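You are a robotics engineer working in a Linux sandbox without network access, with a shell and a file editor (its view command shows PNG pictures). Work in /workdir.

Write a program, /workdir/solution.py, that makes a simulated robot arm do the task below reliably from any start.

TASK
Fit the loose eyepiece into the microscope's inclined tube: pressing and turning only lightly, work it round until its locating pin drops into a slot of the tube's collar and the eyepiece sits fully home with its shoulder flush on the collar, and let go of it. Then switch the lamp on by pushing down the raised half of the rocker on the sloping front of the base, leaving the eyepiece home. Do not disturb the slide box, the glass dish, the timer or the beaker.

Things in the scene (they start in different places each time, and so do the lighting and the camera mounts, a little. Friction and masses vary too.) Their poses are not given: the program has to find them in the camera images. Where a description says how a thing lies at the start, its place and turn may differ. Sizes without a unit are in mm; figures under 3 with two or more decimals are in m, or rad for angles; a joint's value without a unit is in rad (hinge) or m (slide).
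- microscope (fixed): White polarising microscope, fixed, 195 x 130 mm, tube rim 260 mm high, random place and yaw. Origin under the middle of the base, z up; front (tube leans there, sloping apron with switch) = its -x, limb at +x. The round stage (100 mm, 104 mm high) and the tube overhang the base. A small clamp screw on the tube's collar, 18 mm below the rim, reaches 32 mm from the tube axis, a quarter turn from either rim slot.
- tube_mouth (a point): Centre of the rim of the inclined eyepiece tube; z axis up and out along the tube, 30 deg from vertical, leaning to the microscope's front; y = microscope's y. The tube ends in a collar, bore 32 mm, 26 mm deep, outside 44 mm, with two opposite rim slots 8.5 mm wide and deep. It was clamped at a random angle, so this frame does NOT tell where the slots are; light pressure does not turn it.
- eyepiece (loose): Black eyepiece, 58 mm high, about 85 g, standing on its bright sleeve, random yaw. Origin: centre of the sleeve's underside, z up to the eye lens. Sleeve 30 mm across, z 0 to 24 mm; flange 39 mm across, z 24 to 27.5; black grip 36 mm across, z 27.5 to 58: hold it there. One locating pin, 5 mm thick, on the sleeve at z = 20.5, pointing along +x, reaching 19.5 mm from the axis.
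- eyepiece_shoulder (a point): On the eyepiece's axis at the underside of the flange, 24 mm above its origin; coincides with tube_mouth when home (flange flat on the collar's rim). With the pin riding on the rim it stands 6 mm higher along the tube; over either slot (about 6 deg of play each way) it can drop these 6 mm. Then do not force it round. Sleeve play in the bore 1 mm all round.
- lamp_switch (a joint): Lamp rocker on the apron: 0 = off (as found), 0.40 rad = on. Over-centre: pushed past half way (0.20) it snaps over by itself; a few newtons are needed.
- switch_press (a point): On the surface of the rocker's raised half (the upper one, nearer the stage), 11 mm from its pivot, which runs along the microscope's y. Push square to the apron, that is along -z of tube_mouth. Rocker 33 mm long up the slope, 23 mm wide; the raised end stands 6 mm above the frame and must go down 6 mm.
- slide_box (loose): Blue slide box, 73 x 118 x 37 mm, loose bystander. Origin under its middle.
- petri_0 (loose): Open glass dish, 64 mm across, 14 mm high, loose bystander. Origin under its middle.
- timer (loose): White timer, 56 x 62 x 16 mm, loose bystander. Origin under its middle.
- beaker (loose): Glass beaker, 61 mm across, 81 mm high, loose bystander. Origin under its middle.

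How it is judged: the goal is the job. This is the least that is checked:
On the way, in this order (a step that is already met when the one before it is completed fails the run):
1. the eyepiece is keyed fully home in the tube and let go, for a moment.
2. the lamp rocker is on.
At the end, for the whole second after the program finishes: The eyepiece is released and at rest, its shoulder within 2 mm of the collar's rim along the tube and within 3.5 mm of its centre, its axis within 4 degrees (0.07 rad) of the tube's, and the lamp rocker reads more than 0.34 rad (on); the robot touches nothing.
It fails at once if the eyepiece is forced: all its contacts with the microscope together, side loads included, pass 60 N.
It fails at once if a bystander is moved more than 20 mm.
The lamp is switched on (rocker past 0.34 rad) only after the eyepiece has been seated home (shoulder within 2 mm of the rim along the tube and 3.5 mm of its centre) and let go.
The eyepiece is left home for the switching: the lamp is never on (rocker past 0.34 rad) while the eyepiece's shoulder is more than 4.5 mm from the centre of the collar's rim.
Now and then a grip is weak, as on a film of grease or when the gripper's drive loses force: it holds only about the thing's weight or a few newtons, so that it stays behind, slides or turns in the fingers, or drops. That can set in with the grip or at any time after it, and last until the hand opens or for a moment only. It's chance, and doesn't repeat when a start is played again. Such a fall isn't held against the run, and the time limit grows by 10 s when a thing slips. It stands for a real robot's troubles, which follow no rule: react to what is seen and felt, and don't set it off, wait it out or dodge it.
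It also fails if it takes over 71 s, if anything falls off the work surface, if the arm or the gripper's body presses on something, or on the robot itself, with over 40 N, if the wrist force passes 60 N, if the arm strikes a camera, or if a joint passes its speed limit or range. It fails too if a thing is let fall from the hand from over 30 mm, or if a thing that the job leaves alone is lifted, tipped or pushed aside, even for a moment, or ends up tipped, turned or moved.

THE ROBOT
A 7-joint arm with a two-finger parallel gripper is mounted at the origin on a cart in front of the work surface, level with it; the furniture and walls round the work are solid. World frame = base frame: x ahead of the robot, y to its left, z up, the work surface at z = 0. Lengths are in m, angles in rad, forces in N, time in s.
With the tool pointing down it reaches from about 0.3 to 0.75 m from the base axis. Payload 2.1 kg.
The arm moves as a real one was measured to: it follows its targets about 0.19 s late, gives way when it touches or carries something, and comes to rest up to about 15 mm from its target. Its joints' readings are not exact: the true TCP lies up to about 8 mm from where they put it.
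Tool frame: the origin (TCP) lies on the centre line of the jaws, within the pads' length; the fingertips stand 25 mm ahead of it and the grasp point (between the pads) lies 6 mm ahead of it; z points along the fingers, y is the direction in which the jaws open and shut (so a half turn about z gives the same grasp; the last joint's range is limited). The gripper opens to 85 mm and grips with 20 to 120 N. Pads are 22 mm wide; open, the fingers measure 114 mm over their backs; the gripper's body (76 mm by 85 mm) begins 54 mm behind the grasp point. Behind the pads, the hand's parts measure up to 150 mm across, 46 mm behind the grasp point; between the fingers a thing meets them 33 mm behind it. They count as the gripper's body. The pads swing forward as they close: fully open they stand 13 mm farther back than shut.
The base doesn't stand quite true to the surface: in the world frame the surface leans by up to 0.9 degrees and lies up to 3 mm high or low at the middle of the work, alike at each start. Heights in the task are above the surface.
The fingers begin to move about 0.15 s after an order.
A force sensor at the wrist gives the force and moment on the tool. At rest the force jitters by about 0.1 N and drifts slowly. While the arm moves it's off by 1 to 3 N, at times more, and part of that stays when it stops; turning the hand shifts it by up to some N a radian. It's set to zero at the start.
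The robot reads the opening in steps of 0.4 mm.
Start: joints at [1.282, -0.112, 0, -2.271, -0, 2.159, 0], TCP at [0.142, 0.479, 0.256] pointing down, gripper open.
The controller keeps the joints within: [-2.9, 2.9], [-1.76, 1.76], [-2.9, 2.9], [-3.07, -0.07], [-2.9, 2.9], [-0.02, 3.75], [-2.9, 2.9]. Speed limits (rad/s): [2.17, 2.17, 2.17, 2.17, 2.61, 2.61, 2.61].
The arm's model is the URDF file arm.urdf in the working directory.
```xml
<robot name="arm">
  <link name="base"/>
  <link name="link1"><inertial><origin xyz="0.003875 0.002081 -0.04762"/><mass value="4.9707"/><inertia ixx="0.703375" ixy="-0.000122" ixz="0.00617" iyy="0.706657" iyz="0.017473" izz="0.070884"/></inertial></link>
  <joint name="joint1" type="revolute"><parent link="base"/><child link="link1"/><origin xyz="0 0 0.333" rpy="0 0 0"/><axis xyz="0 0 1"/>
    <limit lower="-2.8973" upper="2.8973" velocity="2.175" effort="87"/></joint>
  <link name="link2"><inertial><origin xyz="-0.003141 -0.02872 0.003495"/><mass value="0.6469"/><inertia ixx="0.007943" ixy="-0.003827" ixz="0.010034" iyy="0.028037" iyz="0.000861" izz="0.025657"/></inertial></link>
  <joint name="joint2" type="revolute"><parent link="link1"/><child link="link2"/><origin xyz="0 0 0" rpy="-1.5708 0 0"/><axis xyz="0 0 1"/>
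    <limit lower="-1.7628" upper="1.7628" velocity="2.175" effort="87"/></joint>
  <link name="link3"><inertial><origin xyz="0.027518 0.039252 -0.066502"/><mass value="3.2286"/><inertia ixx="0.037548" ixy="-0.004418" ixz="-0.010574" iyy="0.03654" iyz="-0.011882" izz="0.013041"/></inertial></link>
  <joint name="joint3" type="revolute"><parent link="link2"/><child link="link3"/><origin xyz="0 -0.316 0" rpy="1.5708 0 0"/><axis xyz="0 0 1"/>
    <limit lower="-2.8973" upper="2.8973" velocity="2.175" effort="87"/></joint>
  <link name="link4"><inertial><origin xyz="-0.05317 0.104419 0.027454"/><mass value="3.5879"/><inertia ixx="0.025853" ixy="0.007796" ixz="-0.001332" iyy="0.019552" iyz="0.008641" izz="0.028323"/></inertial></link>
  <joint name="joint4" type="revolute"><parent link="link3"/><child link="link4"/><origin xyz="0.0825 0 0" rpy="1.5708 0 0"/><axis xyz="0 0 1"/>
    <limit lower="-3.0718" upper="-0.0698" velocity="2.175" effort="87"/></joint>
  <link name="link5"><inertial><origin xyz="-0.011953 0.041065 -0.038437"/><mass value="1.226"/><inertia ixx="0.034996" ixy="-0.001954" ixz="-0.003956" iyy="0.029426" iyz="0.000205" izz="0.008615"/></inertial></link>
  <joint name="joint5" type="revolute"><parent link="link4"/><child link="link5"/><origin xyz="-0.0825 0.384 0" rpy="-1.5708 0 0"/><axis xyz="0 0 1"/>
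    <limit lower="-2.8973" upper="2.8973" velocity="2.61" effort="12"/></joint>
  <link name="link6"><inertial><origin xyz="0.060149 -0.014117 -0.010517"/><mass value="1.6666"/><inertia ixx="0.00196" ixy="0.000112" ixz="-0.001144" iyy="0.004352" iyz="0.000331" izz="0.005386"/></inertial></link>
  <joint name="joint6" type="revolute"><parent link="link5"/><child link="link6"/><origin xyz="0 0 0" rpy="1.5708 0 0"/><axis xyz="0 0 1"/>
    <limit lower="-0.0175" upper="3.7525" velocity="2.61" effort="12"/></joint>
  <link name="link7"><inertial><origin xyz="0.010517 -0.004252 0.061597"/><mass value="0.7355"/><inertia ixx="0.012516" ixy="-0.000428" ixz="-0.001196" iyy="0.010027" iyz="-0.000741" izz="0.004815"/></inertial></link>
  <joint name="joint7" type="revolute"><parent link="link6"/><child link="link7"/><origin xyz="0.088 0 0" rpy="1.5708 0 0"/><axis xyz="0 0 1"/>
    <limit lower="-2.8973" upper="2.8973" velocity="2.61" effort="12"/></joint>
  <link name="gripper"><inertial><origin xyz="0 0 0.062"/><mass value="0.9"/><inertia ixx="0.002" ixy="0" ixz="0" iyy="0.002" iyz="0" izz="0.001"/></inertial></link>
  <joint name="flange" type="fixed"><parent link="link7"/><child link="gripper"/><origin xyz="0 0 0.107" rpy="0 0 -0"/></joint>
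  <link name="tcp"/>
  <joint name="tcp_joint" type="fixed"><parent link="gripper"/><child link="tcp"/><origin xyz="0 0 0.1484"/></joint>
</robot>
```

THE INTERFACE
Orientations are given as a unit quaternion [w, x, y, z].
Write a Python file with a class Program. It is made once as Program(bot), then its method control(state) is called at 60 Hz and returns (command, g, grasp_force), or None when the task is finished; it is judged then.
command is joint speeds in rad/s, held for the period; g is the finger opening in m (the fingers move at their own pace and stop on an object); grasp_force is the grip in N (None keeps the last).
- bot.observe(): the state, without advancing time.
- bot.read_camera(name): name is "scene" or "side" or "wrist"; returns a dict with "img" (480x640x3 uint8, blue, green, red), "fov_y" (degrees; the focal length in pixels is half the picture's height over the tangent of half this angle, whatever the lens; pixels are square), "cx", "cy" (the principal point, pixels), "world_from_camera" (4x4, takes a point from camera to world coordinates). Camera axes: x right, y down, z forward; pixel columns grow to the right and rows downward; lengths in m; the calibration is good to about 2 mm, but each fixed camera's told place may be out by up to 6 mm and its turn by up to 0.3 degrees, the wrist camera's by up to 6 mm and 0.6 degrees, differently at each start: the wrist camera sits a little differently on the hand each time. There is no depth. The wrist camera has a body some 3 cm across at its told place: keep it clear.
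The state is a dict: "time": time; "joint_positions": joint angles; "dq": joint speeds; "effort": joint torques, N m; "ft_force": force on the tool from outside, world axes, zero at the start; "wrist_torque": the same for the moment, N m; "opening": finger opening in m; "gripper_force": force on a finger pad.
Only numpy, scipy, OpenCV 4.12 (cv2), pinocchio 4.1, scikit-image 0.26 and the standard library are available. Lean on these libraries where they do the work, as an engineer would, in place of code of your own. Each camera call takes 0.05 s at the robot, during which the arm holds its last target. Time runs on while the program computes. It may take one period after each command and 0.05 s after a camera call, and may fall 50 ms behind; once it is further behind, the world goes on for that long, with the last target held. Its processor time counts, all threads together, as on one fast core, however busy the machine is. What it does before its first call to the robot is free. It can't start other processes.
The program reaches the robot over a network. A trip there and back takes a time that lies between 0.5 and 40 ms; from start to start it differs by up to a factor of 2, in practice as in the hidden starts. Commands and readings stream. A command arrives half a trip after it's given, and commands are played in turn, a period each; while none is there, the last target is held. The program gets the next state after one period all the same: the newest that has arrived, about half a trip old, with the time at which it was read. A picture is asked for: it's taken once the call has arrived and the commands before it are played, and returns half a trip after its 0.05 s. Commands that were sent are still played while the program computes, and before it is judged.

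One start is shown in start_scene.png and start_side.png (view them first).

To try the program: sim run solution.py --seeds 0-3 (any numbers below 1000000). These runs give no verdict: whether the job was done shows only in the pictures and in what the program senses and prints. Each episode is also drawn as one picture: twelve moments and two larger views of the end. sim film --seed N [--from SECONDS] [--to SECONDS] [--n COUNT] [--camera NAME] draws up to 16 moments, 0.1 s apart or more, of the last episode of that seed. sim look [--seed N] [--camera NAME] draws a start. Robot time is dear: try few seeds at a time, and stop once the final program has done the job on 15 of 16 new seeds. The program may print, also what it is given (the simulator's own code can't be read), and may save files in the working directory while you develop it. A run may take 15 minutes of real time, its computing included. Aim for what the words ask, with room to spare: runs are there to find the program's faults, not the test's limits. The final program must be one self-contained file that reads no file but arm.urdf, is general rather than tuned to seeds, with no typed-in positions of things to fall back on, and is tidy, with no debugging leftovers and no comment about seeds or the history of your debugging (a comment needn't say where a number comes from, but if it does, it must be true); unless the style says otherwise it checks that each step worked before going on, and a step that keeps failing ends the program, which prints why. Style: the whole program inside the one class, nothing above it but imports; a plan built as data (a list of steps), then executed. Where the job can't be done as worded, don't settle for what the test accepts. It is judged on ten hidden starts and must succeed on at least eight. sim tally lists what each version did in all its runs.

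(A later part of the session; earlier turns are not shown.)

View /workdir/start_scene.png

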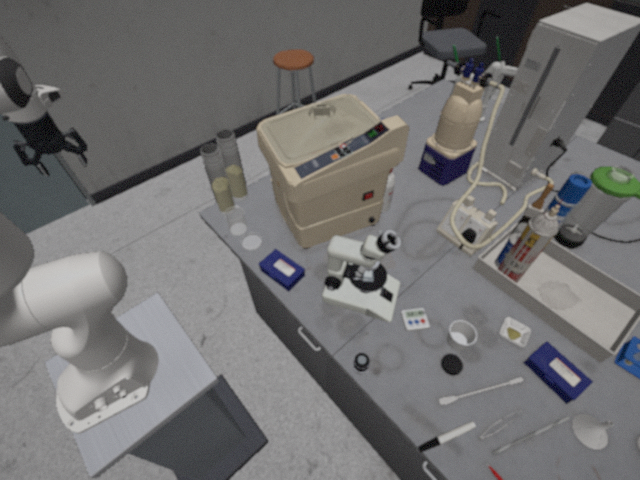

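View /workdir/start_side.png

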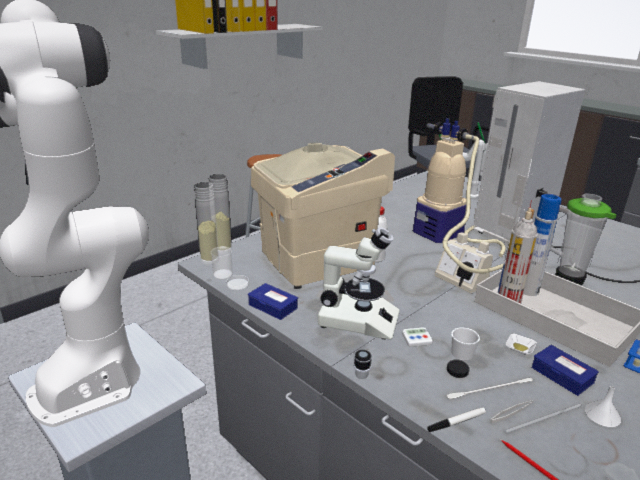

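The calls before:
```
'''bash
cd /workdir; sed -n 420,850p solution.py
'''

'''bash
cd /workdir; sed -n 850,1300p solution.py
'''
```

```text
                break
        self.zero_force()
        yield from self.press(self.mouth, self.held, self.HOME - 0.002, self.SEAT_FORCE)
        depth = yield from self.measure_depth()
        if depth is None:
            return self.lose()
        if depth > -0.008:
            self.catches += 1
            yield from self.glide(self.shift(*(0.005 - depth) * self.mouth[:3, 2]) @ self.fk(self.ref))
            self.touching = False
            return "the sleeve caught on the rim"
        self.place = "bore"

    def grip_in_tube(self):
        """Takes a fresh grip on the eyepiece as it sits loose in the tube."""
        side = np.arctan2(*(np.linalg.inv(self.eyepiece) @ self.tool() @ self.mount)[1::-1, 3])
        self.regripped = True
        yield from self.take(self.turn("z", side) @ self.grip_pose, "bore")
        self.touching = True
        if (yield from self.measure_depth()) is None:
            return self.lose()

    def work_home(self):
        """Turns the pin along the rim under light pressure until it drops into the slot."""
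        for sweep in (0, 0.4, -0.4, None):
            frame = self.tool() @ self.held
            if self.in_tube(frame)[2] < self.RIDING - 0.002:
                return None
            if sweep is None:
                break
            x, y, _ = self.in_tube(frame)
            self.slot += np.pi * (frame[:3, 0] @ self.on_axis(0)[:3, 0] < 0)
            pose = self.mouth @ self.shift(x, y, self.RIDING + 0.0015) @ self.turn("z", self.slot)
            if self.rate(pose @ np.linalg.inv(self.held), self.ref, fingers=False)[0] == np.inf:
                break
            yield from self.glide(pose @ np.linalg.inv(self.held))
            yield from self.wait(0.15)
            yield from self.press(self.mouth, self.held, self.HOME - 0.002, self.SEAT_FORCE, sweep)
            if (yield from self.measure_depth()) is None:
                return self.lose()
        if not self.regripped:
            yield from self.let_go()
            return "the pin does not drop"
        yield from self.glide(self.shift(*0.05 * self.mouth[:3, 2]) @ self.fk(self.ref), 1.2)
        self.touching, self.pin_known, self.place = False, False, "askew"
        return "the pin does not drop with a fresh grip either"

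    def let_go(self):
        """Opens the hand, draws it back and checks that the eyepiece sits flush."""
        yield from self.release()
        yield from self.draw_back()
        yield from self.check_tube()
        if self.place != "home":
            return "the eyepiece is not home"

    def switch_on(self):
        """Pushes the rocker's raised half with the shut fingertips, square to the apron."""
        def spot(height):
            return self.mouth @ self.rocker @ self.shift(0.011, 0, height)

        self.opening = 0.
        chosen = yield from self.go_to_best(self.push_options())
        if not chosen:
            return "the rocker cannot be reached"
        hand = chosen[2]
        view = yield from self.look()
        if not self.track_rocker(view):
            return "the rocker is not seen"
        yield from self.glide(spot(0.022) @ hand, 0.9)
        yield from self.settle(0.001)
        self.zero_force()
        yield from self.press(spot(0), np.linalg.inv(hand), -0.002, self.push_force)
        self.unload()
        yield from self.glide(spot(0.022) @ hand, 0.5)
        self.touching = False
        yield from self.glide(spot(0) @ hand @ self.stand_off, 0.8)
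        view = yield from self.look()
        if not (self.track_rocker(view) and self.rocker_is_on(view)):
            self.push_force += 3
            return "the rocker has not snapped over"

    # ------------------------------------------------------------------ handling

    def gripping(self):
        return self.state["opening"] > 0.025

    def lose(self):
        self.held, self.place, self.touching = None, "lost", False
        return "the eyepiece has got away"

    def take(self, hand, place):
        """Moves the open hand to `hand` on the loose eyepiece and shuts it."""
        self.opening = min(self.opening, self.AJAR)
        yield from self.glide(self.eyepiece @ hand, 1.0)
        yield from self.settle(0.001)
        self.touching, self.opening, self.grip = True, 0., self.GRIP_FORCE
        yield from self.wait(0.55)
        self.touching, self.held, self.place = False, np.linalg.inv(hand), place

    def release(self):
        self.eyepiece = self.tool() @ self.held
        self.unload()
        self.held, self.opening = None, self.AJAR
        yield from self.wait(0.45)
        self.touching = False

    def set_down(self, foot):
        """Lowers the eyepiece to the frame `foot` until the bench is felt, lets go and rises."""
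        yield from self.glide(self.shift(0, 0, 0.01) @ foot @ np.linalg.inv(self.held), 0.8)
        yield from self.settle(0.002)
        self.zero_force()
        yield from self.press(self.shift(*foot[:3, 3]), self.held, -0.012, 2.5)
        gripping = self.gripping()
        yield from self.release()
        self.place = "standing" if foot[2, 2] > 0.5 else "lying"
        if self.place == "standing":
            yaw = np.arctan2(self.eyepiece[1, 0], self.eyepiece[0, 0])
            self.eyepiece = self.shift(*self.eyepiece[:3, 3]) @ self.turn("z", yaw)
        yield from self.glide(self.shift(0, 0, 0.08) @ self.fk(self.ref), 0.8)
        if not gripping:
            return self.lose()

    def draw_back(self):
        """Takes the open hand off the tube, to where the camera sees the whole collar."""
        rise = max(0., 0.05 - self.in_tube(self.fk(self.ref))[2])
        goal = self.shift(*rise * self.mouth[:3, 2]) @ self.fk(self.ref) @ self.shift(0, 0, -0.03)
        yield from self.glide(goal, 0.8)

    def check_tube(self):
        """Looks whether the loose eyepiece is home, merely in the tube, or not there."""
        view = yield from self.look()
        self.track_tube(view, self.mouth, 0.001, 0.002, covered=True)
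        self.place = "lost"
        for height in (self.HOME, self.RIDING, -0.01):
            frame, match = self.locate_eyepiece(view, self.on_axis(height), 0.008)
            x, y, z = self.in_tube(frame)
            if match > 0.6 and np.hypot(x, y) < 0.004:
                flush = z < self.HOME + 0.0016 and frame[:3, 2] @ self.mouth[:3, 2] > np.cos(0.05)
                self.eyepiece, self.place = self.face_pin(view, frame), "home" if flush else "tube"
                return

    def measure_depth(self):
        """Stops pressing; the sleeve's height over the rim as seen, or None if it is gone."""
        self.unload()
        yield from self.wait(0.1)
        view = yield from self.snapshot()
        if not self.track_held(view):
            return None
        self.track_tube(view, self.mouth, 0.001, 0.002, covered=True)
        return self.in_tube(view.tool @ self.held)[2]

    # ------------------------------------------------------------------ choosing poses

    def on_axis(self, height):
        """The eyepiece frame on the tube's axis with the pin towards the chosen slot."""
        return self.mouth @ self.shift(0, 0, height) @ self.turn("z", self.slot)

    def in_tube(self, frame):
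        return (np.linalg.inv(self.mouth) @ frame)[:3, 3]

    def viewpoint(self, target, side, slant, far, off_axis):
        """Tool pose whose camera sees `target` from `side`, `off_axis` from the fingers' line."""
        return (target @ self.turn("z", side) @ self.turn("y", slant) @ self.shift(0, 0, far)
                @ self.turn("y", np.pi - off_axis) @ self.shift(*-self.mount[:3, 3]))

    def slot_options(self, hand):
        """(cost, joints over the mouth, slot angle) for each slot, with the tool at `hand`."""
        options = []
        for slot in (self.slot, self.slot + np.pi):
            over = self.mouth @ self.turn("z", slot)
            cost, q = self.rate(over @ self.shift(0, 0, self.HOVER) @ hand)
            if cost < np.inf:
                cost += self.rate(over @ self.shift(0, 0, self.HOME) @ hand, q, fingers=False)[0]
            options.append((cost, q, slot))
        return options

    def stand_options(self, hand, step):
        """(cost, joints over the free spot, eyepiece frame on it) with the tool at `hand`.

        The eyepiece may be left leaning a little, as it then rights itself. With a grip too flat
        even for that, it is laid down with its lens towards the robot.
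        """
        x, y = self.free_spot[:2, 3]
        side = np.arctan2(hand[1, 3] - 0.1 * hand[1, 2], hand[0, 3] - 0.1 * hand[0, 2])
        slant = np.arccos(-hand[2, 2])
        if slant < np.radians(88):
            lean = np.clip(slant - np.radians(66), 0, np.radians(14))
            rest, yaws, extra = self.shift(0, 0, 0.015 * lean), np.arange(0, 360, step), 4 * lean
        else:
            lean = np.pi / 2
            rest, yaws, extra = self.shift(0.03, 0, 0.019), np.array([-60, -30, 30, 60]), 6
        options = []
        for yaw in np.arctan2(y, x) + np.radians(yaws):
            foot = self.free_spot @ self.turn("z", yaw) @ rest @ self.turn("y", -lean) @ self.turn("z", -side)
            cost, q = self.rate_approach(foot @ hand, 0.08)
            options.append((cost + extra + 0.5 * self.duration(q), q, foot))
        return options

    def push_options(self):
        """(cost, joints of the stand-off, tool pose about the spot pushed) for the rocker."""
        spot = self.mouth @ self.rocker @ self.shift(0.011, 0, 0)
        corners = 1e-3 * self.grid([-11, 11], [-7, 7], [24])
        options = []
        for side, slant in self.grid(np.radians(range(90, 271, 18)), np.radians([12, 24, 36, 46])):
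            lean = self.turn("z", side) @ self.turn("y", slant + np.pi)
            q = self.solve(spot @ lean @ self.shift(0, 0, -0.094))
            if q is None:
                continue
            for roll in np.radians(range(0, 360, 30)):
                hand = lean @ self.turn("z", roll)
                tips = corners @ hand[:3, :3].T
                low = np.exp(-(tips[:, 2] - tips[:, 2].min()) / 0.0015)
                hand = self.shift(*-low @ tips / low.sum()) @ hand
                away = hand @ self.stand_off
                eye = (away @ self.mount)[:3, 3]
                sight = self.moved(spot, np.outer(np.linspace(0.2, 1, 12), eye))
                if eye[2] > 0.94 * np.linalg.norm(eye) or self.distance(sight).min() < 0.012:
                    continue
                gap = self.clearance(self.hand_spheres(spot @ hand, fingers=False))
                rolled = np.r_[q[:6], self.wrap(q[6] + roll)]
                cost = self.strain(rolled) + self.crowding(gap) + 2 * slant ** 2
                options.append((cost + 0.3 * self.duration(rolled), hand, away, rolled))
        checked = []
        for cost, hand, away, q in sorted(options, key=lambda option: option[0])[:20]:
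            more, q = self.rate(spot @ away, q)
            checked.append((cost + 0.3 * (more + self.rate(spot @ hand, q, fingers=False)[0]), q, hand))
        return checked

    def rate_approach(self, pose, height):
        """(cost, joints `height` above it) of a tool pose at the bench."""
        cost, q = self.rate(pose, fingers=False, floor=0.018)
        if cost == np.inf or np.min(self.gaps(self.hand_spheres(pose))) < 0.003:
            return np.inf, self.ref
        more, q = self.rate(self.shift(0, 0, height) @ pose, q)
        return cost + more, q

    def rate(self, pose, seed=None, fingers=True, floor=CLUTTER):
        """(cost, joints) of a tool pose; the cost is infinite if it is out of reach or blocked."""
        if self.clearance(self.hand_spheres(pose, fingers), floor) > 0.005:
            q = self.solve(pose, seed)
            if q is not None:
                return self.strain(q) + self.crowding(self.clearance(self.spheres(q, fingers), floor)), q
        return np.inf, self.ref

    def strain(self, q, margin=0.12):
        """Cost of a stretched elbow, of joints near their stops and of a twisted arm."""
        room = np.minimum(q - self.model.lowerPositionLimit, self.model.upperPositionLimit - q)
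        if room.min() < margin or q[3] > -0.56 - 2 * margin:
            return np.inf
        return (4 * max(0, q[3] + 1.5) ** 2 + 4 * max(0, 0.5 - room.min()) ** 2
                + 0.3 * q[2] ** 2 + 0.1 * q[4] ** 2)

    @staticmethod
    def crowding(gap):
        return np.inf if gap < 0.005 else 2 * max(0, 1 - gap / 0.03) ** 2

    def hand_spheres(self, tool, fingers=True):
        """Rows of centre and radius that cover the hand, the camera and what is held."""
        half = 500 * (0.036 if self.held is not None else self.opening)
        balls = [(0, 0, -78, 48), (0, 0, -130, 48), (0, 0, -180, 60), (50, 50, -172, 38),
                 (*self.mount[:3, 3] * 1e3, 24)]
        for sign in (1, -1):
            balls.append((0, sign * (40 + half / 3), -52, 22))
            if fingers:
                balls += [(0, sign * (half + 16), -18, 20), (0, sign * (half + 4), 10, 13)]
        if fingers and self.held is not None:
            balls.append((*(self.held @ (0, 0, 0.018, 1))[:3] * 1e3, 19))
        balls = 1e-3 * np.array(balls)
        return np.c_[self.moved(tool, balls[:, :3]), balls[:, 3]]

    def spheres(self, q, fingers=True):
        hand = self.hand_spheres(self.fk(q), fingers)
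        return np.vstack([hand] + [np.c_[self.moved(self.data.oMi[joint].homogeneous, balls[:, :3]), balls[:, 3]]
                                   for joint, balls in self.LINKS])

    def clearance(self, balls, floor=CLUTTER):
        return np.min(np.minimum(self.gaps(balls), balls[:, 2] - balls[:, 3] - floor))

    def gaps(self, balls):
        return self.distance(balls[:, :3]) - balls[:, 3]

    def distance(self, points):
        """Distance of world points from the microscope."""
        level = self.mouth @ self.upright
        solids = self.SOLIDS if self.place == "home" else self.SOLIDS[:-1]
        local = (points - level[:3, 3]) @ level[:3, :3]
        out = np.abs(local[:, None] - solids[:, :3]) - solids[:, 3:6]
        flat = np.linalg.norm(np.maximum(out[..., :2] + solids[:, 6:], 0), axis=2) - solids[:, 6]
        return np.hypot(np.maximum(flat, 0), np.maximum(out[..., 2], 0)).min(1)

    # ------------------------------------------------------------------ moving

    def wait(self, seconds):
        for _ in range(round(seconds / self.DT)):
            yield

    def ramp(self, seconds):
        """Minimum-jerk progress from 0 to 1, one value a period."""
        u = np.linspace(0, 1, int(seconds / self.DT) + 2)[1:]
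        return u ** 3 * (10 - 15 * u + 6 * u ** 2)

    def duration(self, q, start=None):
        return 1.9 * np.max(np.abs(q - (self.ref if start is None else start)) / self.TRAVEL_SPEED)

    def route(self, goal, bow=0.):
        """Joints, one set a period, along a clear curve to `goal`, or None if there is none.

        The straight line in joint space is bowed at each end, by at least `bow`, so that the
        hand sets off upwards, inwards or sideways.
        """
        def nudges(q):
            x, y = self.fk(q)[:2, 3] / np.hypot(*self.fk(q)[:2, 3])
            ways = [(0, 0, 1), (-x, -y, 0), (-y, x, 0)]
            return np.array([self.ik_step(q, np.r_[way, 0, 0, 0], 0.003) for way in ways])

        def curve(ends, u):
            u = u[:, None]
            return start + (goal - start) * u + 3 * u * (1 - u) * ((1 - u) * ends[0] + u * ends[1])

        start = self.ref
        bases = np.array([nudges(start), nudges(goal)])
        sizes = bow + np.array([0, 0.05, 0.1, 0.17, 0.25, 0.35])
        bows = [np.outer([size, size], [1, 0.5 * (self.held is None), 0]) for size in sizes]
        spread = np.random.default_rng(0).uniform([0, -0.6, -1], [1, 1, 1], (60, 2, 3))
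        bows += list(spread * np.linspace(0.2, 0.7, 60)[:, None, None] + (bow, 0, 0))
        u = np.linspace(0, 1, 21)
        first, last = (self.clearance(self.spheres(q)) for q in (start, goal))
        needs = np.minimum(0.027, np.minimum(first + 0.1 * u, last + 0.1 * (1 - u)) - 0.004)
        for amounts in bows:
            ends = np.einsum("ew,ewj->ej", amounts, bases)
            path = curve(ends, u)
            inside = (path > self.model.lowerPositionLimit + 0.05) & (path < self.model.upperPositionLimit - 0.05)
            if inside.all() and all(self.clearance(self.spheres(q)) > need for q, need in zip(path, needs)):
                pace = np.abs(np.gradient(path, u, axis=0)) / self.TRAVEL_SPEED
                longest = np.max(pace * np.sqrt(4 * u * (1 - u))[:, None])
                return curve(ends, self.ramp(max(1.9 * longest, 1.5 * np.sqrt(longest), 0.3)))
        return None

    def go_to_best(self, options, bow=0.):
        """Travels to the cheapest of (cost, joints, ...) options that has a route; returns it."""
        for option in sorted(options, key=lambda option: option[0])[:8]:
            path = self.route(option[1], bow) if option[0] < np.inf else None
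            if path is not None:
                for self.ref in path:
                    yield
                return option
        return None

    def glide(self, goal, seconds=None):
        """Moves the tool in a straight line."""
        start = self.fk(self.ref)
        step = np.r_[goal[:3, 3] - start[:3, 3], pin.log3(goal[:3, :3] @ start[:3, :3].T)]
        seconds = seconds or 0.2 + 3.5 * np.sqrt(np.linalg.norm(step * [1, 1, 1, 0.15, 0.15, 0.15]))
        for u in self.ramp(seconds):
            pose = self.shift(*start[:3, 3] + u * step[:3])
            pose[:3, :3] = pin.exp3(u * step[3:]) @ start[:3, :3]
            self.follow(pose)
            yield

    def follow(self, pose):
        for _ in range(2):
            self.ref = self.ref + np.clip(self.ik_step(self.ref, self.error(pose, self.ref)), -0.015, 0.015)

    def settle(self, tolerance):
        """Waits, for a second at most, until the fingertips rest at their target."""
        tip = np.array([0, 0, 0.04, 1])
        for tick in range(60):
            yield
            miss = np.linalg.norm((self.tool() - self.fk(self.ref)) @ tip)
            if tick >= self.DELAY and miss < tolerance and np.abs(self.state["dq"]).max() < 15 * tolerance + 0.01:
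                return

    def press(self, frame, tip, depth, force, sweep=0.):
        """Pushes `tip` (a frame in the tool's) down the z axis of `frame` until it gets to `depth`
        or stalls under `force`. Below the frame's origin it gives way sideways.

        Once stalled, it turns slowly by up to `sweep` about the axis. When it starts to sink
        again it turns only the little more that brings the pin to the middle of the slot.
        """
        axes, into_frame, hand = frame[:3, :3], np.linalg.inv(frame), np.linalg.inv(tip)
        pose = into_frame @ self.fk(self.ref) @ tip
        heights = deque([np.inf], 15)
        load = speed = 0.
        left, riding = abs(sweep), None
        for _ in range(480):
            felt = self.force() @ axes
            height = (into_frame @ self.tool() @ tip)[2, 3]
            heights.append(height)
            stalled = load > 0.85 * force and heights[0] - height < 0.0002
            if stalled and riding is None:
                riding = height
            if riding is not None and height < riding - 0.001:
                left = min(left, 0.05) * (height > riding - 0.003)
            if height < depth or (stalled and left <= 0) or self.strain(self.ref, 0.05) == np.inf:
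                return
            if riding is not None and left > 0 and height > self.HOME + 0.002:
                left -= self.TURN_RATE * self.DT
                pose[:3, :3] = self.turn("z", np.sign(sweep) * self.TURN_RATE * self.DT)[:3, :3] @ pose[:3, :3]
            elif riding is not None:
                left = 0
            speed = min(speed + 0.1 * self.DT, 0.016)
            pose[2, 3] = max(pose[2, 3] - speed * self.DT, min(pose[2, 3], height - 0.003))
            if height < -0.003:
                pose[:2, 3] += 0.0012 * self.DT * (felt[:2] - np.clip(felt[:2], -0.8, 0.8))
            load += (np.clip(felt[2] * (felt[2] > 0.8), 0, force) - load) * self.DT / 0.15
            self.touching = height < -0.001 or load > 0.3
            self.preload = -load * axes[:, 2]
            self.follow(frame @ pose @ hand)
            yield

    def unload(self):
        """Stops pressing: the target goes to where the arm is."""
        self.preload = np.zeros(3)
        self.ref = self.state["joint_positions"].copy()
        self.past.extend([self.ref] * self.past.maxlen)

    def servo(self):
        """Joint speeds that put the arm's soft target where it makes the arm follow `ref`."""
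        q, past = self.state["joint_positions"], self.past
        past.appendleft(self.ref)
        speed = (past[0] - past[1]) / self.DT
        acceleration = (past[0] - 2 * past[2] + past[4]) / (2 * self.DT) ** 2
        error = past[self.DELAY] - q
        slip = (past[self.DELAY] - past[self.DELAY + 1]) / self.DT - self.state["dq"]
        coming = error + 0.1 * slip

        flange, tip = self.jacobian(q, self.flange_id), self.jacobian(q, self.tcp_id)[:3]
        spring = self.JOINT_SPRING + flange.T * self.FLANGE_SPRING @ flange
        damper = self.JOINT_DAMPER + flange.T * self.FLANGE_DAMPER @ flange
        inertia = pin.crba(self.model, self.data, q) + 0.08 * np.eye(7)
        if not self.touching:
```

```text
        if not self.touching:
            gain = 1 / (1 + np.sum(speed ** 2) / 0.3 ** 2)
            self.integral += gain * self.DT * (2.2 * spring @ np.clip(coming, -0.01, 0.01)
                                               + 270 * tip.T @ np.clip(tip @ coming, -0.002, 0.002))
            self.integral = np.clip(self.integral, -2 * self.FRICTION, 2 * self.FRICTION)
        torque = (inertia @ acceleration + damper @ (speed + 0.15 * slip) + self.integral
                  + 0.92 * self.FRICTION * np.tanh(speed / 0.002 + coming / 0.0004)
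                  + tip.T @ self.preload)
        wanted = self.ref + 0.25 * error + np.linalg.solve(spring, torque)
        wanted = np.clip(wanted, self.model.lowerPositionLimit + 0.03, self.model.upperPositionLimit - 0.03)
        limit = 0.9 * self.model.velocityLimit
        command = np.clip((wanted - self.target) / self.DT, -limit, limit)
        self.target = self.target + command * self.DT
        return command

    def learn_force_bias(self):
        """The force sensor's offset turns with the hand; fits it while the hand is free."""
        if not self.touching and self.held is None:
            turned = self.tool()[:3, :3] - self.start_turn
            self.bias_fit[0] += turned.T @ turned
            self.bias_fit[1] += turned.T @ self.state["ft_force"]
        self.forces.append(self.force() + self.tare)

    def force(self):
        bias = (self.tool()[:3, :3] - self.start_turn) @ np.linalg.solve(*self.bias_fit)
        return self.state["ft_force"] - bias - self.tare

    def zero_force(self):
        self.tare = np.mean(self.forces, 0)

    # ------------------------------------------------------------------ kinematics

    def fk(self, q):
        pin.framesForwardKinematics(self.model, self.data, q)
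        return self.data.oMf[self.tcp_id].homogeneous

    def tool(self):
        return self.fk(self.state["joint_positions"])

    def jacobian(self, q, frame):
        return pin.computeFrameJacobian(self.model, self.data, q, frame, pin.LOCAL_WORLD_ALIGNED)

    def error(self, pose, q):
        now = self.fk(q)
        return np.concatenate([pose[:3, 3] - now[:3, 3], pin.log3(pose[:3, :3] @ now[:3, :3].T)])

    def ik_step(self, q, error, damping=1e-5, drift=np.zeros(7)):
        jacobian = self.jacobian(q, self.tcp_id)
        square = jacobian @ jacobian.T + damping * np.eye(6)
        return drift + jacobian.T @ np.linalg.solve(square, error - jacobian @ drift)

    def solve(self, pose, seed=None):
        """Joints for a tool pose, with the elbow up and the arm little twisted, or None."""
        if seed is None:
            seed = np.array([np.arctan2(pose[1, 3], pose[0, 3]), 0.3, 0, -1.7, 0, 2.2, 0])
            offset = self.fk(seed)[:3, :3].T @ pose[:3, :3]
            seed[6] = np.arctan2(offset[1, 0] - offset[0, 1], offset[0, 0] + offset[1, 1])
        q = seed.copy()
        untwist = np.array([0, 0, -0.5, 0, -0.15, 0, 0])
        for turn in range(24):
            error = self.error(pose, q)
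            if turn > 8 and np.abs(error).max() < 1e-4:
                q[6] = self.wrap(q[6])
                return q
            step = self.ik_step(q, error, 1e-4, untwist * q * (turn < 8))
            q += step * min(1, 0.5 / (np.abs(step).max() + 1e-9))
            q[3] = min(q[3], -0.7)
        return None

    # ------------------------------------------------------------------ fixed cameras

    def fixed_views(self):
        pictures = [self.bot.read_camera(name) for name in ("scene", "side")]
        return [self.make_view(picture, picture["world_from_camera"]) for picture in pictures]

    def bench_spots(self, step):
        """Points on the work surface within the arm's reach."""
        spots = self.grid(np.arange(0.3, 0.8, step), np.arange(-0.7, 0.7, step), [0])
        return spots[np.hypot(spots[:, 0], spots[:, 1]) < 0.8]

    def open_spots(self, step):
        """Those clear of the microscope."""
        spots = self.bench_spots(step)
        return spots[self.distance(spots + (0, 0, 0.03)) > 0.015]

    def standing_spot(self, views):
        """Where both cameras see a light lens in a black barrel, or None."""
        parts = [(1, [(0, 0, 58)]), (-1, self.ring(14, 58, 0, 315, 8)),
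                 (-1, [(0, 0, z) for z in (30, 36, 42)]), (1, self.ring(27, 58, -60, 180, 9))]
        spots = self.open_spots(0.003)
        found = []
        for view in views:
            tone = np.minimum(self.tone(view, 0.6), 0)
            dark = spots[self.tone_score(view, tone, parts[2:3], spots) > 0.4]
            scores = self.tone_score(view, tone, parts, dark)
            best = np.argsort(-scores)[:300]
            found.append((dark[best], scores[best]))
        (first, first_score), (second, second_score) = found
        apart = np.linalg.norm(first[:, None] - second, axis=2)
        total = (first_score[:, None] + second_score) / 2 - 5 * apart - (apart > 0.025)
        i, j = np.unravel_index(total.argmax(), total.shape)
        return (first[i] + second[j]) / 2 if total[i, j] > 1.3 else None

    def changed_spot(self, views):
        """Where something black has appeared on the bench since the start, or None."""
        spots = self.open_spots(0.004)
        barrel = [(-1, np.vstack([self.ring(8, 22, 0, 270, 4), (0, 0, 22)]))]
        scores = [self.tone_score(now, np.minimum(self.tone(now, 1.), 0)
                                  - np.minimum(self.tone(before, 1.), 0), barrel, spots)
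                  for now, before in zip(views, self.first_views)]
        total = np.min(scores, 0) + 0.7 * np.max(scores, 0)
        return spots[total.argmax()] if total.max() > 0.55 else None

    def tone(self, view, blur):
        """-1 where the picture is black and 1 where it is white, next to the bench's grey."""
        shade = np.log(view.grey ** 2 + 0.02)
        shade -= np.median(self.sample(shade, self.project(view, self.bench_spots(0.02))[None]))
        return cv2.GaussianBlur(np.clip(shade / 0.7, -1, 0) + np.clip(shade / 0.3, 0, 1), (0, 0), blur)

    def tone_score(self, view, tone, parts, poses):
        """How well (weight, points) parts match a tone picture at each (x, y, yaw) pose."""
        points = 1e-3 * np.vstack([points for _, points in parts])
        weights = np.concatenate([np.full(len(p), weight / len(p)) for weight, p in parts])
        flat = (poses[:, :1] + 1j * poses[:, 1:2]
                + np.exp(1j * poses[:, 2:]) * (points[:, 0] + 1j * points[:, 1]))
        world = np.stack([flat.real, flat.imag, np.broadcast_to(points[:, 2], flat.shape)], -1)
        return self.sample(tone, self.project(view, world)) @ weights

    # ------------------------------------------------------------------ wrist camera

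    def look(self, tolerance=0.002):
        yield from self.settle(tolerance)
        return (yield from self.snapshot())

    def snapshot(self):
        picture = self.bot.read_camera("wrist")
        tool = picture["world_from_camera"] @ np.linalg.inv(self.told_mount)
        view = self.make_view(picture, tool @ self.mount)
        view.tool = tool
        yield
        return view

    def track_tube(self, view, guess, shift, tilt, covered=False):
        """Refits `mouth` to the collar, the stage and the rocker's frame; False if they don't
        match. `shift` and `tilt` say how far off the guess may be."""
        collar = self.collar_edges(view, guess, covered)
        edges = np.vstack([collar, self.base_edges(view, guess)])
        mouth, _ = self.fit(view, edges, guess, [shift] * 3 + [tilt] * 3, (6, 3, 2))
        if self.match(view, collar, mouth) < 0.35:
            return False
        self.mouth = mouth
        return True

    def track_rocker(self, view):
        """Refits `mouth` to the rocker's frame alone."""
        rocker, edges = self.mouth @ self.rocker, self.rocker_edges()
        rocker = self.scan(view, edges, self.shifted(view, rocker, 0.015, 0.001, 0.008))
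        rocker, match = self.fit(view, edges, rocker, [0.004] * 3 + [0.002] * 3)
        if match < 0.5:
            return False
        self.mouth = rocker @ np.linalg.inv(self.rocker)
        return True

    def rocker_is_on(self, view):
        """Whether the white mark on the rocker's upper half is seen down rather than raised."""
        rocker = self.mouth @ self.rocker
        upper = self.project(view, self.moved(rocker, 1e-3 * self.grid([5, 14], [-8, 8], [3, 8])))
        mask = np.zeros(view.grey.shape, np.uint8)
        cv2.fillConvexPoly(mask, cv2.convexHull(np.round(upper).astype(np.int32)), 1)
        shades = view.grey[mask > 0]
        rows, columns = np.nonzero((mask > 0) & (view.grey > (np.median(shades) + shades.max()) / 2))
        off, on = self.project(view, self.moved(rocker, 1e-3 * np.array([(8.7, 0, 7.7), (10.1, 0, 3.6)])))
        return (np.array([columns.mean(), rows.mean()]) - off) @ (on - off) > 0.55 * np.sum((on - off) ** 2)

    def track_lying(self, view, near):
        """Refits `eyepiece` as lying with its barrel about `near`, with the frame's x axis up."""
        shade = np.log(view.grey ** 2 + 0.02)
        tone = cv2.GaussianBlur(np.clip((shade - np.median(shade)) / 0.7, -1, 0), (0, 0), 2)
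        parts = [(-2, self.grid([-9, 0, 7, 15], [-13, 0, 13], [30])),
                 (1, self.grid([-9, 0, 9], [-25, 25], [19])),
                 (1, self.grid([-30, -20, 25], [-10, 10], [30]))]
        span = np.arange(-0.036, 0.037, 0.003)
        poses = self.grid(near[0] + span, near[1] + span, np.radians(np.arange(0, 360, 10)))
        x, y, heading = poses[self.tone_score(view, tone, parts, poses).argmax()]
        results = []
        for way in heading + np.radians([0, 180, 90, 270]):
            guess = (self.shift(x, y, 0.019) @ self.turn("z", way + np.pi) @ self.turn("y", -np.pi / 2)
                     @ self.shift(0, 0, -0.042))
            swings = self.poses(np.zeros(3), np.outer(np.radians(np.arange(-15, 16, 5)), (1, 0, 0)))
            guesses = guess @ self.shift(0, 0, 0.042) @ swings @ self.shift(0, 0, -0.042)
            guesses = np.concatenate([self.shifted(view, g, 0.006, 0.001, 0.004) for g in guesses])
            frame = self.scan(view, self.lying_edges(view, guess), guesses, 1.5)
            results.append(self.fit(view, self.lying_edges(view, frame), frame,
                                    [0.004] * 3 + [0.08, 0.08, 1e-6]))
        frame, match = max(results, key=lambda result: result[1])
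        if match < 0.6:
            return False
        self.eyepiece = frame
        return True

    def track_standing(self, view, reach):
        """Refits `eyepiece`, which stands on the bench, and turns it to its pin if that shows."""
        frame, match = self.locate_eyepiece(view, self.eyepiece, reach)
        if match < 0.6:
            return False
        self.eyepiece = self.face_pin(view, frame)
        return True

    def track_held(self, view):
        """Refits `held`, also if it has slid or swung; False if the fingers no longer hold it."""
        if not self.gripping():
            return False
        frame, match = self.locate_eyepiece(view, view.tool @ self.held, 0.004)
        if match < 0.75:
            axis, across = self.held[:3, 2], np.cross((0, 1, 0), self.held[:3, 2])
            moves = self.grid(np.arange(-24, 14), np.arange(-9, 10), np.radians(np.arange(-40, 41, 5)))
            slips = self.poses(1e-3 * moves[:, :2] @ [axis, across], np.outer(moves[:, 2], (0, 1, 0)))
            guesses = view.tool @ self.shift(0, 0, 0.012) @ slips @ self.shift(0, 0, -0.012) @ self.held
            guess = self.scan(view, self.eyepiece_edges(view, view.tool @ self.held), guesses, 1.5)
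            frame, match = max((frame, match), self.locate_eyepiece(view, guess, 0.002), key=lambda r: r[1])
        if match < 0.5:
            return False
        self.held = np.linalg.inv(view.tool) @ self.face_pin(view, frame)
        return True

    def locate_eyepiece(self, view, guess, reach):
        edges = self.eyepiece_edges(view, guess)
        guesses = self.shifted(view, guess, reach, 0.0006 + reach / 50, reach / 2)
        frame = self.scan(view, edges, guesses, 1.5)
        return self.fit(view, self.eyepiece_edges(view, frame), frame, [0.01] * 3 + [0.03, 0.03, 1e-6])

    def face_pin(self, view, frame):
        """Turns an eyepiece frame about its axis to the brass pin, if enough of that shows."""
        blue, green, red = cv2.split(view.colour.astype(np.float32))
        brass = (np.minimum(red, 1.25 * green) - blue) / ((blue + green + red) / 3 + 20)
        brass = np.clip((brass - 0.45) / 0.2, -1, 1)
        eye = (np.linalg.inv(frame) @ view.pose)[:3, 3]
        if self.pin_known:
            angles = np.radians(np.arange(-30, 30.1, 0.5))
        else:
            angles = np.radians(np.arange(-180, 180, 1))
        skin = self.grid([15.5, 17, 18.5, 19.5], np.radians(range(0, 360, 30)), [1.2, 2.4])
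        skin = 1e-3 * np.c_[skin[:, 0], skin[:, 2] * np.cos(skin[:, 1]), 20.5 + skin[:, 2] * np.sin(skin[:, 1])]
        points = self.moved(self.poses(np.zeros(3), np.outer(angles, (0, 0, 1))), skin)
        shows = np.ones(points.shape[:2], bool)
        for z, radius in ((0.024, 0.0195), (0.0275, 0.0195), (0.04, 0.018), (0.052, 0.018)):
            crossing = points + (eye - points) * (z - points[..., 2:]) / (eye[2] - points[..., 2:])
            shows &= np.hypot(crossing[..., 0], crossing[..., 1]) > radius
        seen = self.sample(brass, self.project(view, self.moved(frame, points)))
        scores = ndimage.gaussian_filter1d(np.sum(seen * shows, 1) / len(skin), 1.5)
        if scores.max() < 0.12:
            return frame
        self.pin_known = True
        return frame @ self.turn("z", angles[scores.argmax()])

    def find_slots(self, view):
        """Sets `slot` to where, in all looks so far, the rim's bright face ends beside two gaps."""
        angles = np.radians(np.arange(0, 180, 0.5))
        rim = 1e-3 * self.grid([-21, -20, -19, -18, -17, 17, 18, 19, 20, 21], [-1, 1], [0])
        frames = self.mouth @ self.poses(np.zeros(3), np.outer(angles, (0, 0, 1)))
        face, gap = (self.sample(view.grey, self.project(view, self.moved(frames, rim * (1, y, 1))))
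                     for y in (5.0, 3.5))
        self.slot_votes = self.slot_votes + np.mean(np.tanh((face - gap) / 0.15), 1)
        angle = angles[ndimage.gaussian_filter1d(self.slot_votes, 2, mode="wrap").argmax()]
        self.slot += self.wrap(2 * (angle - self.slot)) / 2

    # Edge models are rows of a point, a tangent and a flag. The brighter side lies to the
    # tangent's left or, if the flag is set, on either side, depending on the light.

    def collar_edges(self, view, mouth, covered=False):
        """The collar's bright ring; if `covered`, only what the eyepiece leaves in sight."""
        near = self.bearing(view, mouth)
        outside = [self.arc(22, -8.5, near, 65, 24, 1), self.arc(22, 0, near, 60, 20, 0)]
        rest = [self.arc(16, 0, near, 90, 30, -1), self.arc(16, 0, near + 180, 70, 20, 0),
                self.arc(16, -8.5, near + 180, 60, 20, -1), self.arc(22, 0, near + 180, 80, 24, 0)]
        return np.vstack(outside if covered else outside + rest)

    def rocker_edges(self):
        corners = np.array([(1, 1, 0), (1, -1, 0), (-1, -1, 0), (-1, 1, 0), (1, 1, 0)]) * (20.55, 15, 0)
        return np.vstack([self.line(0.9 * a + 0.1 * b, 0.1 * a + 0.9 * b, 12)
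                          for a, b in zip(corners, corners[1:])])

    def base_edges(self, view, mouth):
        """The rocker's frame and the stage's front, as far as the microscope doesn't hide them."""
        stage = self.upright @ self.shift(0.0401, 0, -0.1586)
        edges = np.vstack([self.moved_edges(self.rocker, self.rocker_edges()),
                           self.moved_edges(stage, self.arc(50.5, 0, 180, 70, 30, -1))])
        sights = np.linspace(self.moved(mouth, edges[:, :3]), view.pose[:3, 3], 30)[2:]
        return edges[self.distance(sights.reshape(-1, 3)).reshape(len(sights), -1).min(0) > 0]

    def eyepiece_edges(self, view, frame):
        """The eye lens, then the near halves of the white band and of the flange's top."""
        near = self.bearing(view, frame)
        return np.vstack([self.arc(9.5, 58.7, 0, 175, 36, 1),
                          self.arc(18.35, 51.4, near, 70, 24, 1), self.arc(17.72, 53.15, near, 70, 24, -1),
                          self.arc(17.2, 27.5, near, 70, 24, -1)])

    def lying_edges(self, view, frame):
        """The same seen from the side: the barrel's outline in place of the lens."""
        sides = np.vstack([self.line((0, 18, 50), (0, 18, 30), 14), self.line((0, -18, 30), (0, -18, 50), 14)])
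        sides = self.moved_edges(self.turn("z", np.radians(self.bearing(view, frame))), sides)
        return np.vstack([sides, self.eyepiece_edges(view, frame)[36:]])

    def scan(self, view, edges, guesses, gap=2.5):
        """The guess at which the edges show most contrast."""
        _, normals = self.outline(view, edges, guesses[len(guesses) // 2])
        pixels = self.project(view, self.moved(guesses, edges[:, :3]))
        contrast = self.sample(view.grey, pixels + gap * normals) - self.sample(view.grey, pixels - gap * normals)
        contrast = np.where(edges[:, 6], np.abs(contrast) / 2, contrast)
        return guesses[np.clip(contrast, -0.2, 0.2).mean(1).argmax()]

    def fit(self, view, edges, guess, spread, reaches=(5, 3, 2)):
        """(frame, share of edges matched) by robust least squares; `spread` is the prior's."""
        def place(x):
            return guess @ pin.exp6(x * spread).homogeneous

        x = np.zeros(6)
        for reach in reaches:
            pixels, normals, offsets, found = self.find_edges(view, edges, place(x), reach)
            goals = np.sum(pixels * normals, 1) + offsets

            def misfit(x):
                miss = np.sum(self.project(view, self.moved(place(x), edges[:, :3])) * normals, 1) - goals
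                return np.r_[reach / 4 * np.arctan(miss[found] * 4 / reach), x]

            x = least_squares(misfit, x, method="lm", x_scale=1., max_nfev=70).x
        return place(x), self.match(view, edges, place(x))

    def match(self, view, edges, frame):
        _, _, offsets, found = self.find_edges(view, edges, frame, 2)
        return np.mean(found & (np.abs(offsets) < 1))

    def find_edges(self, view, edges, frame, reach):
        """For each edge point, the steepest rise in brightness within `reach` pixels across it."""
        pixels, normals = self.outline(view, edges, frame)
        steps = np.arange(-reach - 1, reach + 1.1, 0.5)
        profile = self.sample(view.grey, pixels[:, None] + steps[:, None] * normals[:, None])
        rise = profile[:, 2:] - profile[:, :-2]
        rise = np.where(edges[:, 6:], np.abs(rise), rise)
        peak = 1 + rise[:, 1:-1].argmax(1)
        before, top, after = (rise[np.arange(len(rise)), peak + i] for i in (-1, 0, 1))
        offsets = steps[peak + 1] + 0.25 * np.clip((before - after) / (before - 2 * top + after - 1e-9), -1, 1)
        inside = np.all((pixels > reach) & (pixels < np.array(view.grey.shape[::-1]) - reach), 1)
        return pixels, normals, offsets, inside & (top > 0.02) & (top >= np.maximum(before, after))

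    def outline(self, view, edges, frame):
        pixels = self.project(view, self.moved(frame, edges[:, :3]))
        along = self.project(view, self.moved(frame, edges[:, :3] + 1e-4 * edges[:, 3:6])) - pixels
        return pixels, along[:, ::-1] * (1, -1) / np.linalg.norm(along, axis=1, keepdims=True)

    def shifted(self, view, frame, reach, step, depth):
        """Copies of a frame moved across the line of sight and, in coarser steps, along it."""
        ray = frame[:3, 3] - view.pose[:3, 3]
        ray /= np.linalg.norm(ray)
        across = np.cross(view.pose[:3, 1], ray)
        span = np.linspace(-reach, reach, 2 * round(reach / step) + 1)
        axes = np.array([across, np.cross(ray, across), ray])
        return self.poses(self.grid(span, span, [-depth, 0, depth]) @ axes, np.zeros(3)) @ frame

    @staticmethod
    def bearing(view, frame):
        """The camera's direction about a frame's z axis, in degrees."""
        x, y = (np.linalg.inv(frame) @ view.pose)[:2, 3]
        return np.degrees(np.arctan2(y, x))

    @staticmethod
    def make_view(picture, pose):
        colour = picture["img"]
        focal = colour.shape[0] / 2 / np.tan(np.radians(picture["fov_y"]) / 2)
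        lens = np.array([[focal, 0, picture["cx"]], [0, focal, picture["cy"]], [0, 0, 1]])
        grey = np.sqrt(cv2.cvtColor(colour, cv2.COLOR_BGR2GRAY).astype(np.float32) / 255)
        return SimpleNamespace(colour=colour, grey=cv2.GaussianBlur(grey, (0, 0), 0.7), pose=pose,
                               matrix=lens @ np.linalg.inv(pose)[:3])

    @staticmethod
    def project(view, points):
        rays = points @ view.matrix[:, :3].T + view.matrix[:, 3]
        return rays[..., :2] / rays[..., 2:]

    @staticmethod
    def sample(image, pixels):
        chunks = np.array_split(pixels.astype(np.float32), len(pixels) // 30000 + 1)
        return np.vstack([cv2.remap(image, chunk, None, cv2.INTER_LINEAR, borderMode=cv2.BORDER_REPLICATE)
                          for chunk in chunks])

    # ------------------------------------------------------------------ geometry

    @staticmethod
    def shift(x, y, z):
        frame = np.eye(4)
        frame[:3, 3] = x, y, z
        return frame

    @staticmethod
    def turn(axis, angle):
        frame = np.eye(4)
        frame[:3, :3] = pin.utils.rotate(axis, float(angle))
        return frame

    @staticmethod
    def poses(places, turns):
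        places, turns = np.broadcast_arrays(places, turns)
        frames = np.tile(np.eye(4), (len(places), 1, 1))
        frames[:, :3, :3] = Rotation.from_rotvec(turns.copy()).as_matrix()
        frames[:, :3, 3] = places
        return frames

    @staticmethod
    def moved(frame, points):
        return points @ np.swapaxes(frame[..., :3, :3], -1, -2) + frame[..., None, :3, 3]

    def moved_edges(self, frame, edges):
        return np.c_[self.moved(frame, edges[:, :3]), edges[:, 3:6] @ frame[:3, :3].T, edges[:, 6]]

    @staticmethod
    def wrap(angle):
        return (angle + np.pi) % (2 * np.pi) - np.pi

    @staticmethod
    def grid(*axes):
        return np.stack(np.meshgrid(*axes, indexing="ij"), -1).reshape(-1, len(axes))

    @staticmethod
    def ring(radius, z, first, last, count):
        angles = np.radians(np.linspace(first, last, count))
        return np.c_[radius * np.cos(angles), radius * np.sin(angles), np.full(count, z)]

    def arc(self, radius, z, middle, half, count, inward):
        """An edge round the z axis; seen from above it is brighter inside (`inward` 1), outside
        (-1) or on either side (0)."""
        points = 1e-3 * self.ring(radius, z, middle - half, middle + half, count)
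        along = (inward or 1) * np.cross((0, 0, 1), points) / (1e-3 * radius)
        return np.c_[points, along, np.full(count, inward == 0)]

    @staticmethod
    def line(start, end, count):
        along = np.subtract(end, start)
        return np.c_[1e-3 * np.linspace(start, end, count),
                     np.tile([*along / np.linalg.norm(along), 0], (count, 1))]
```

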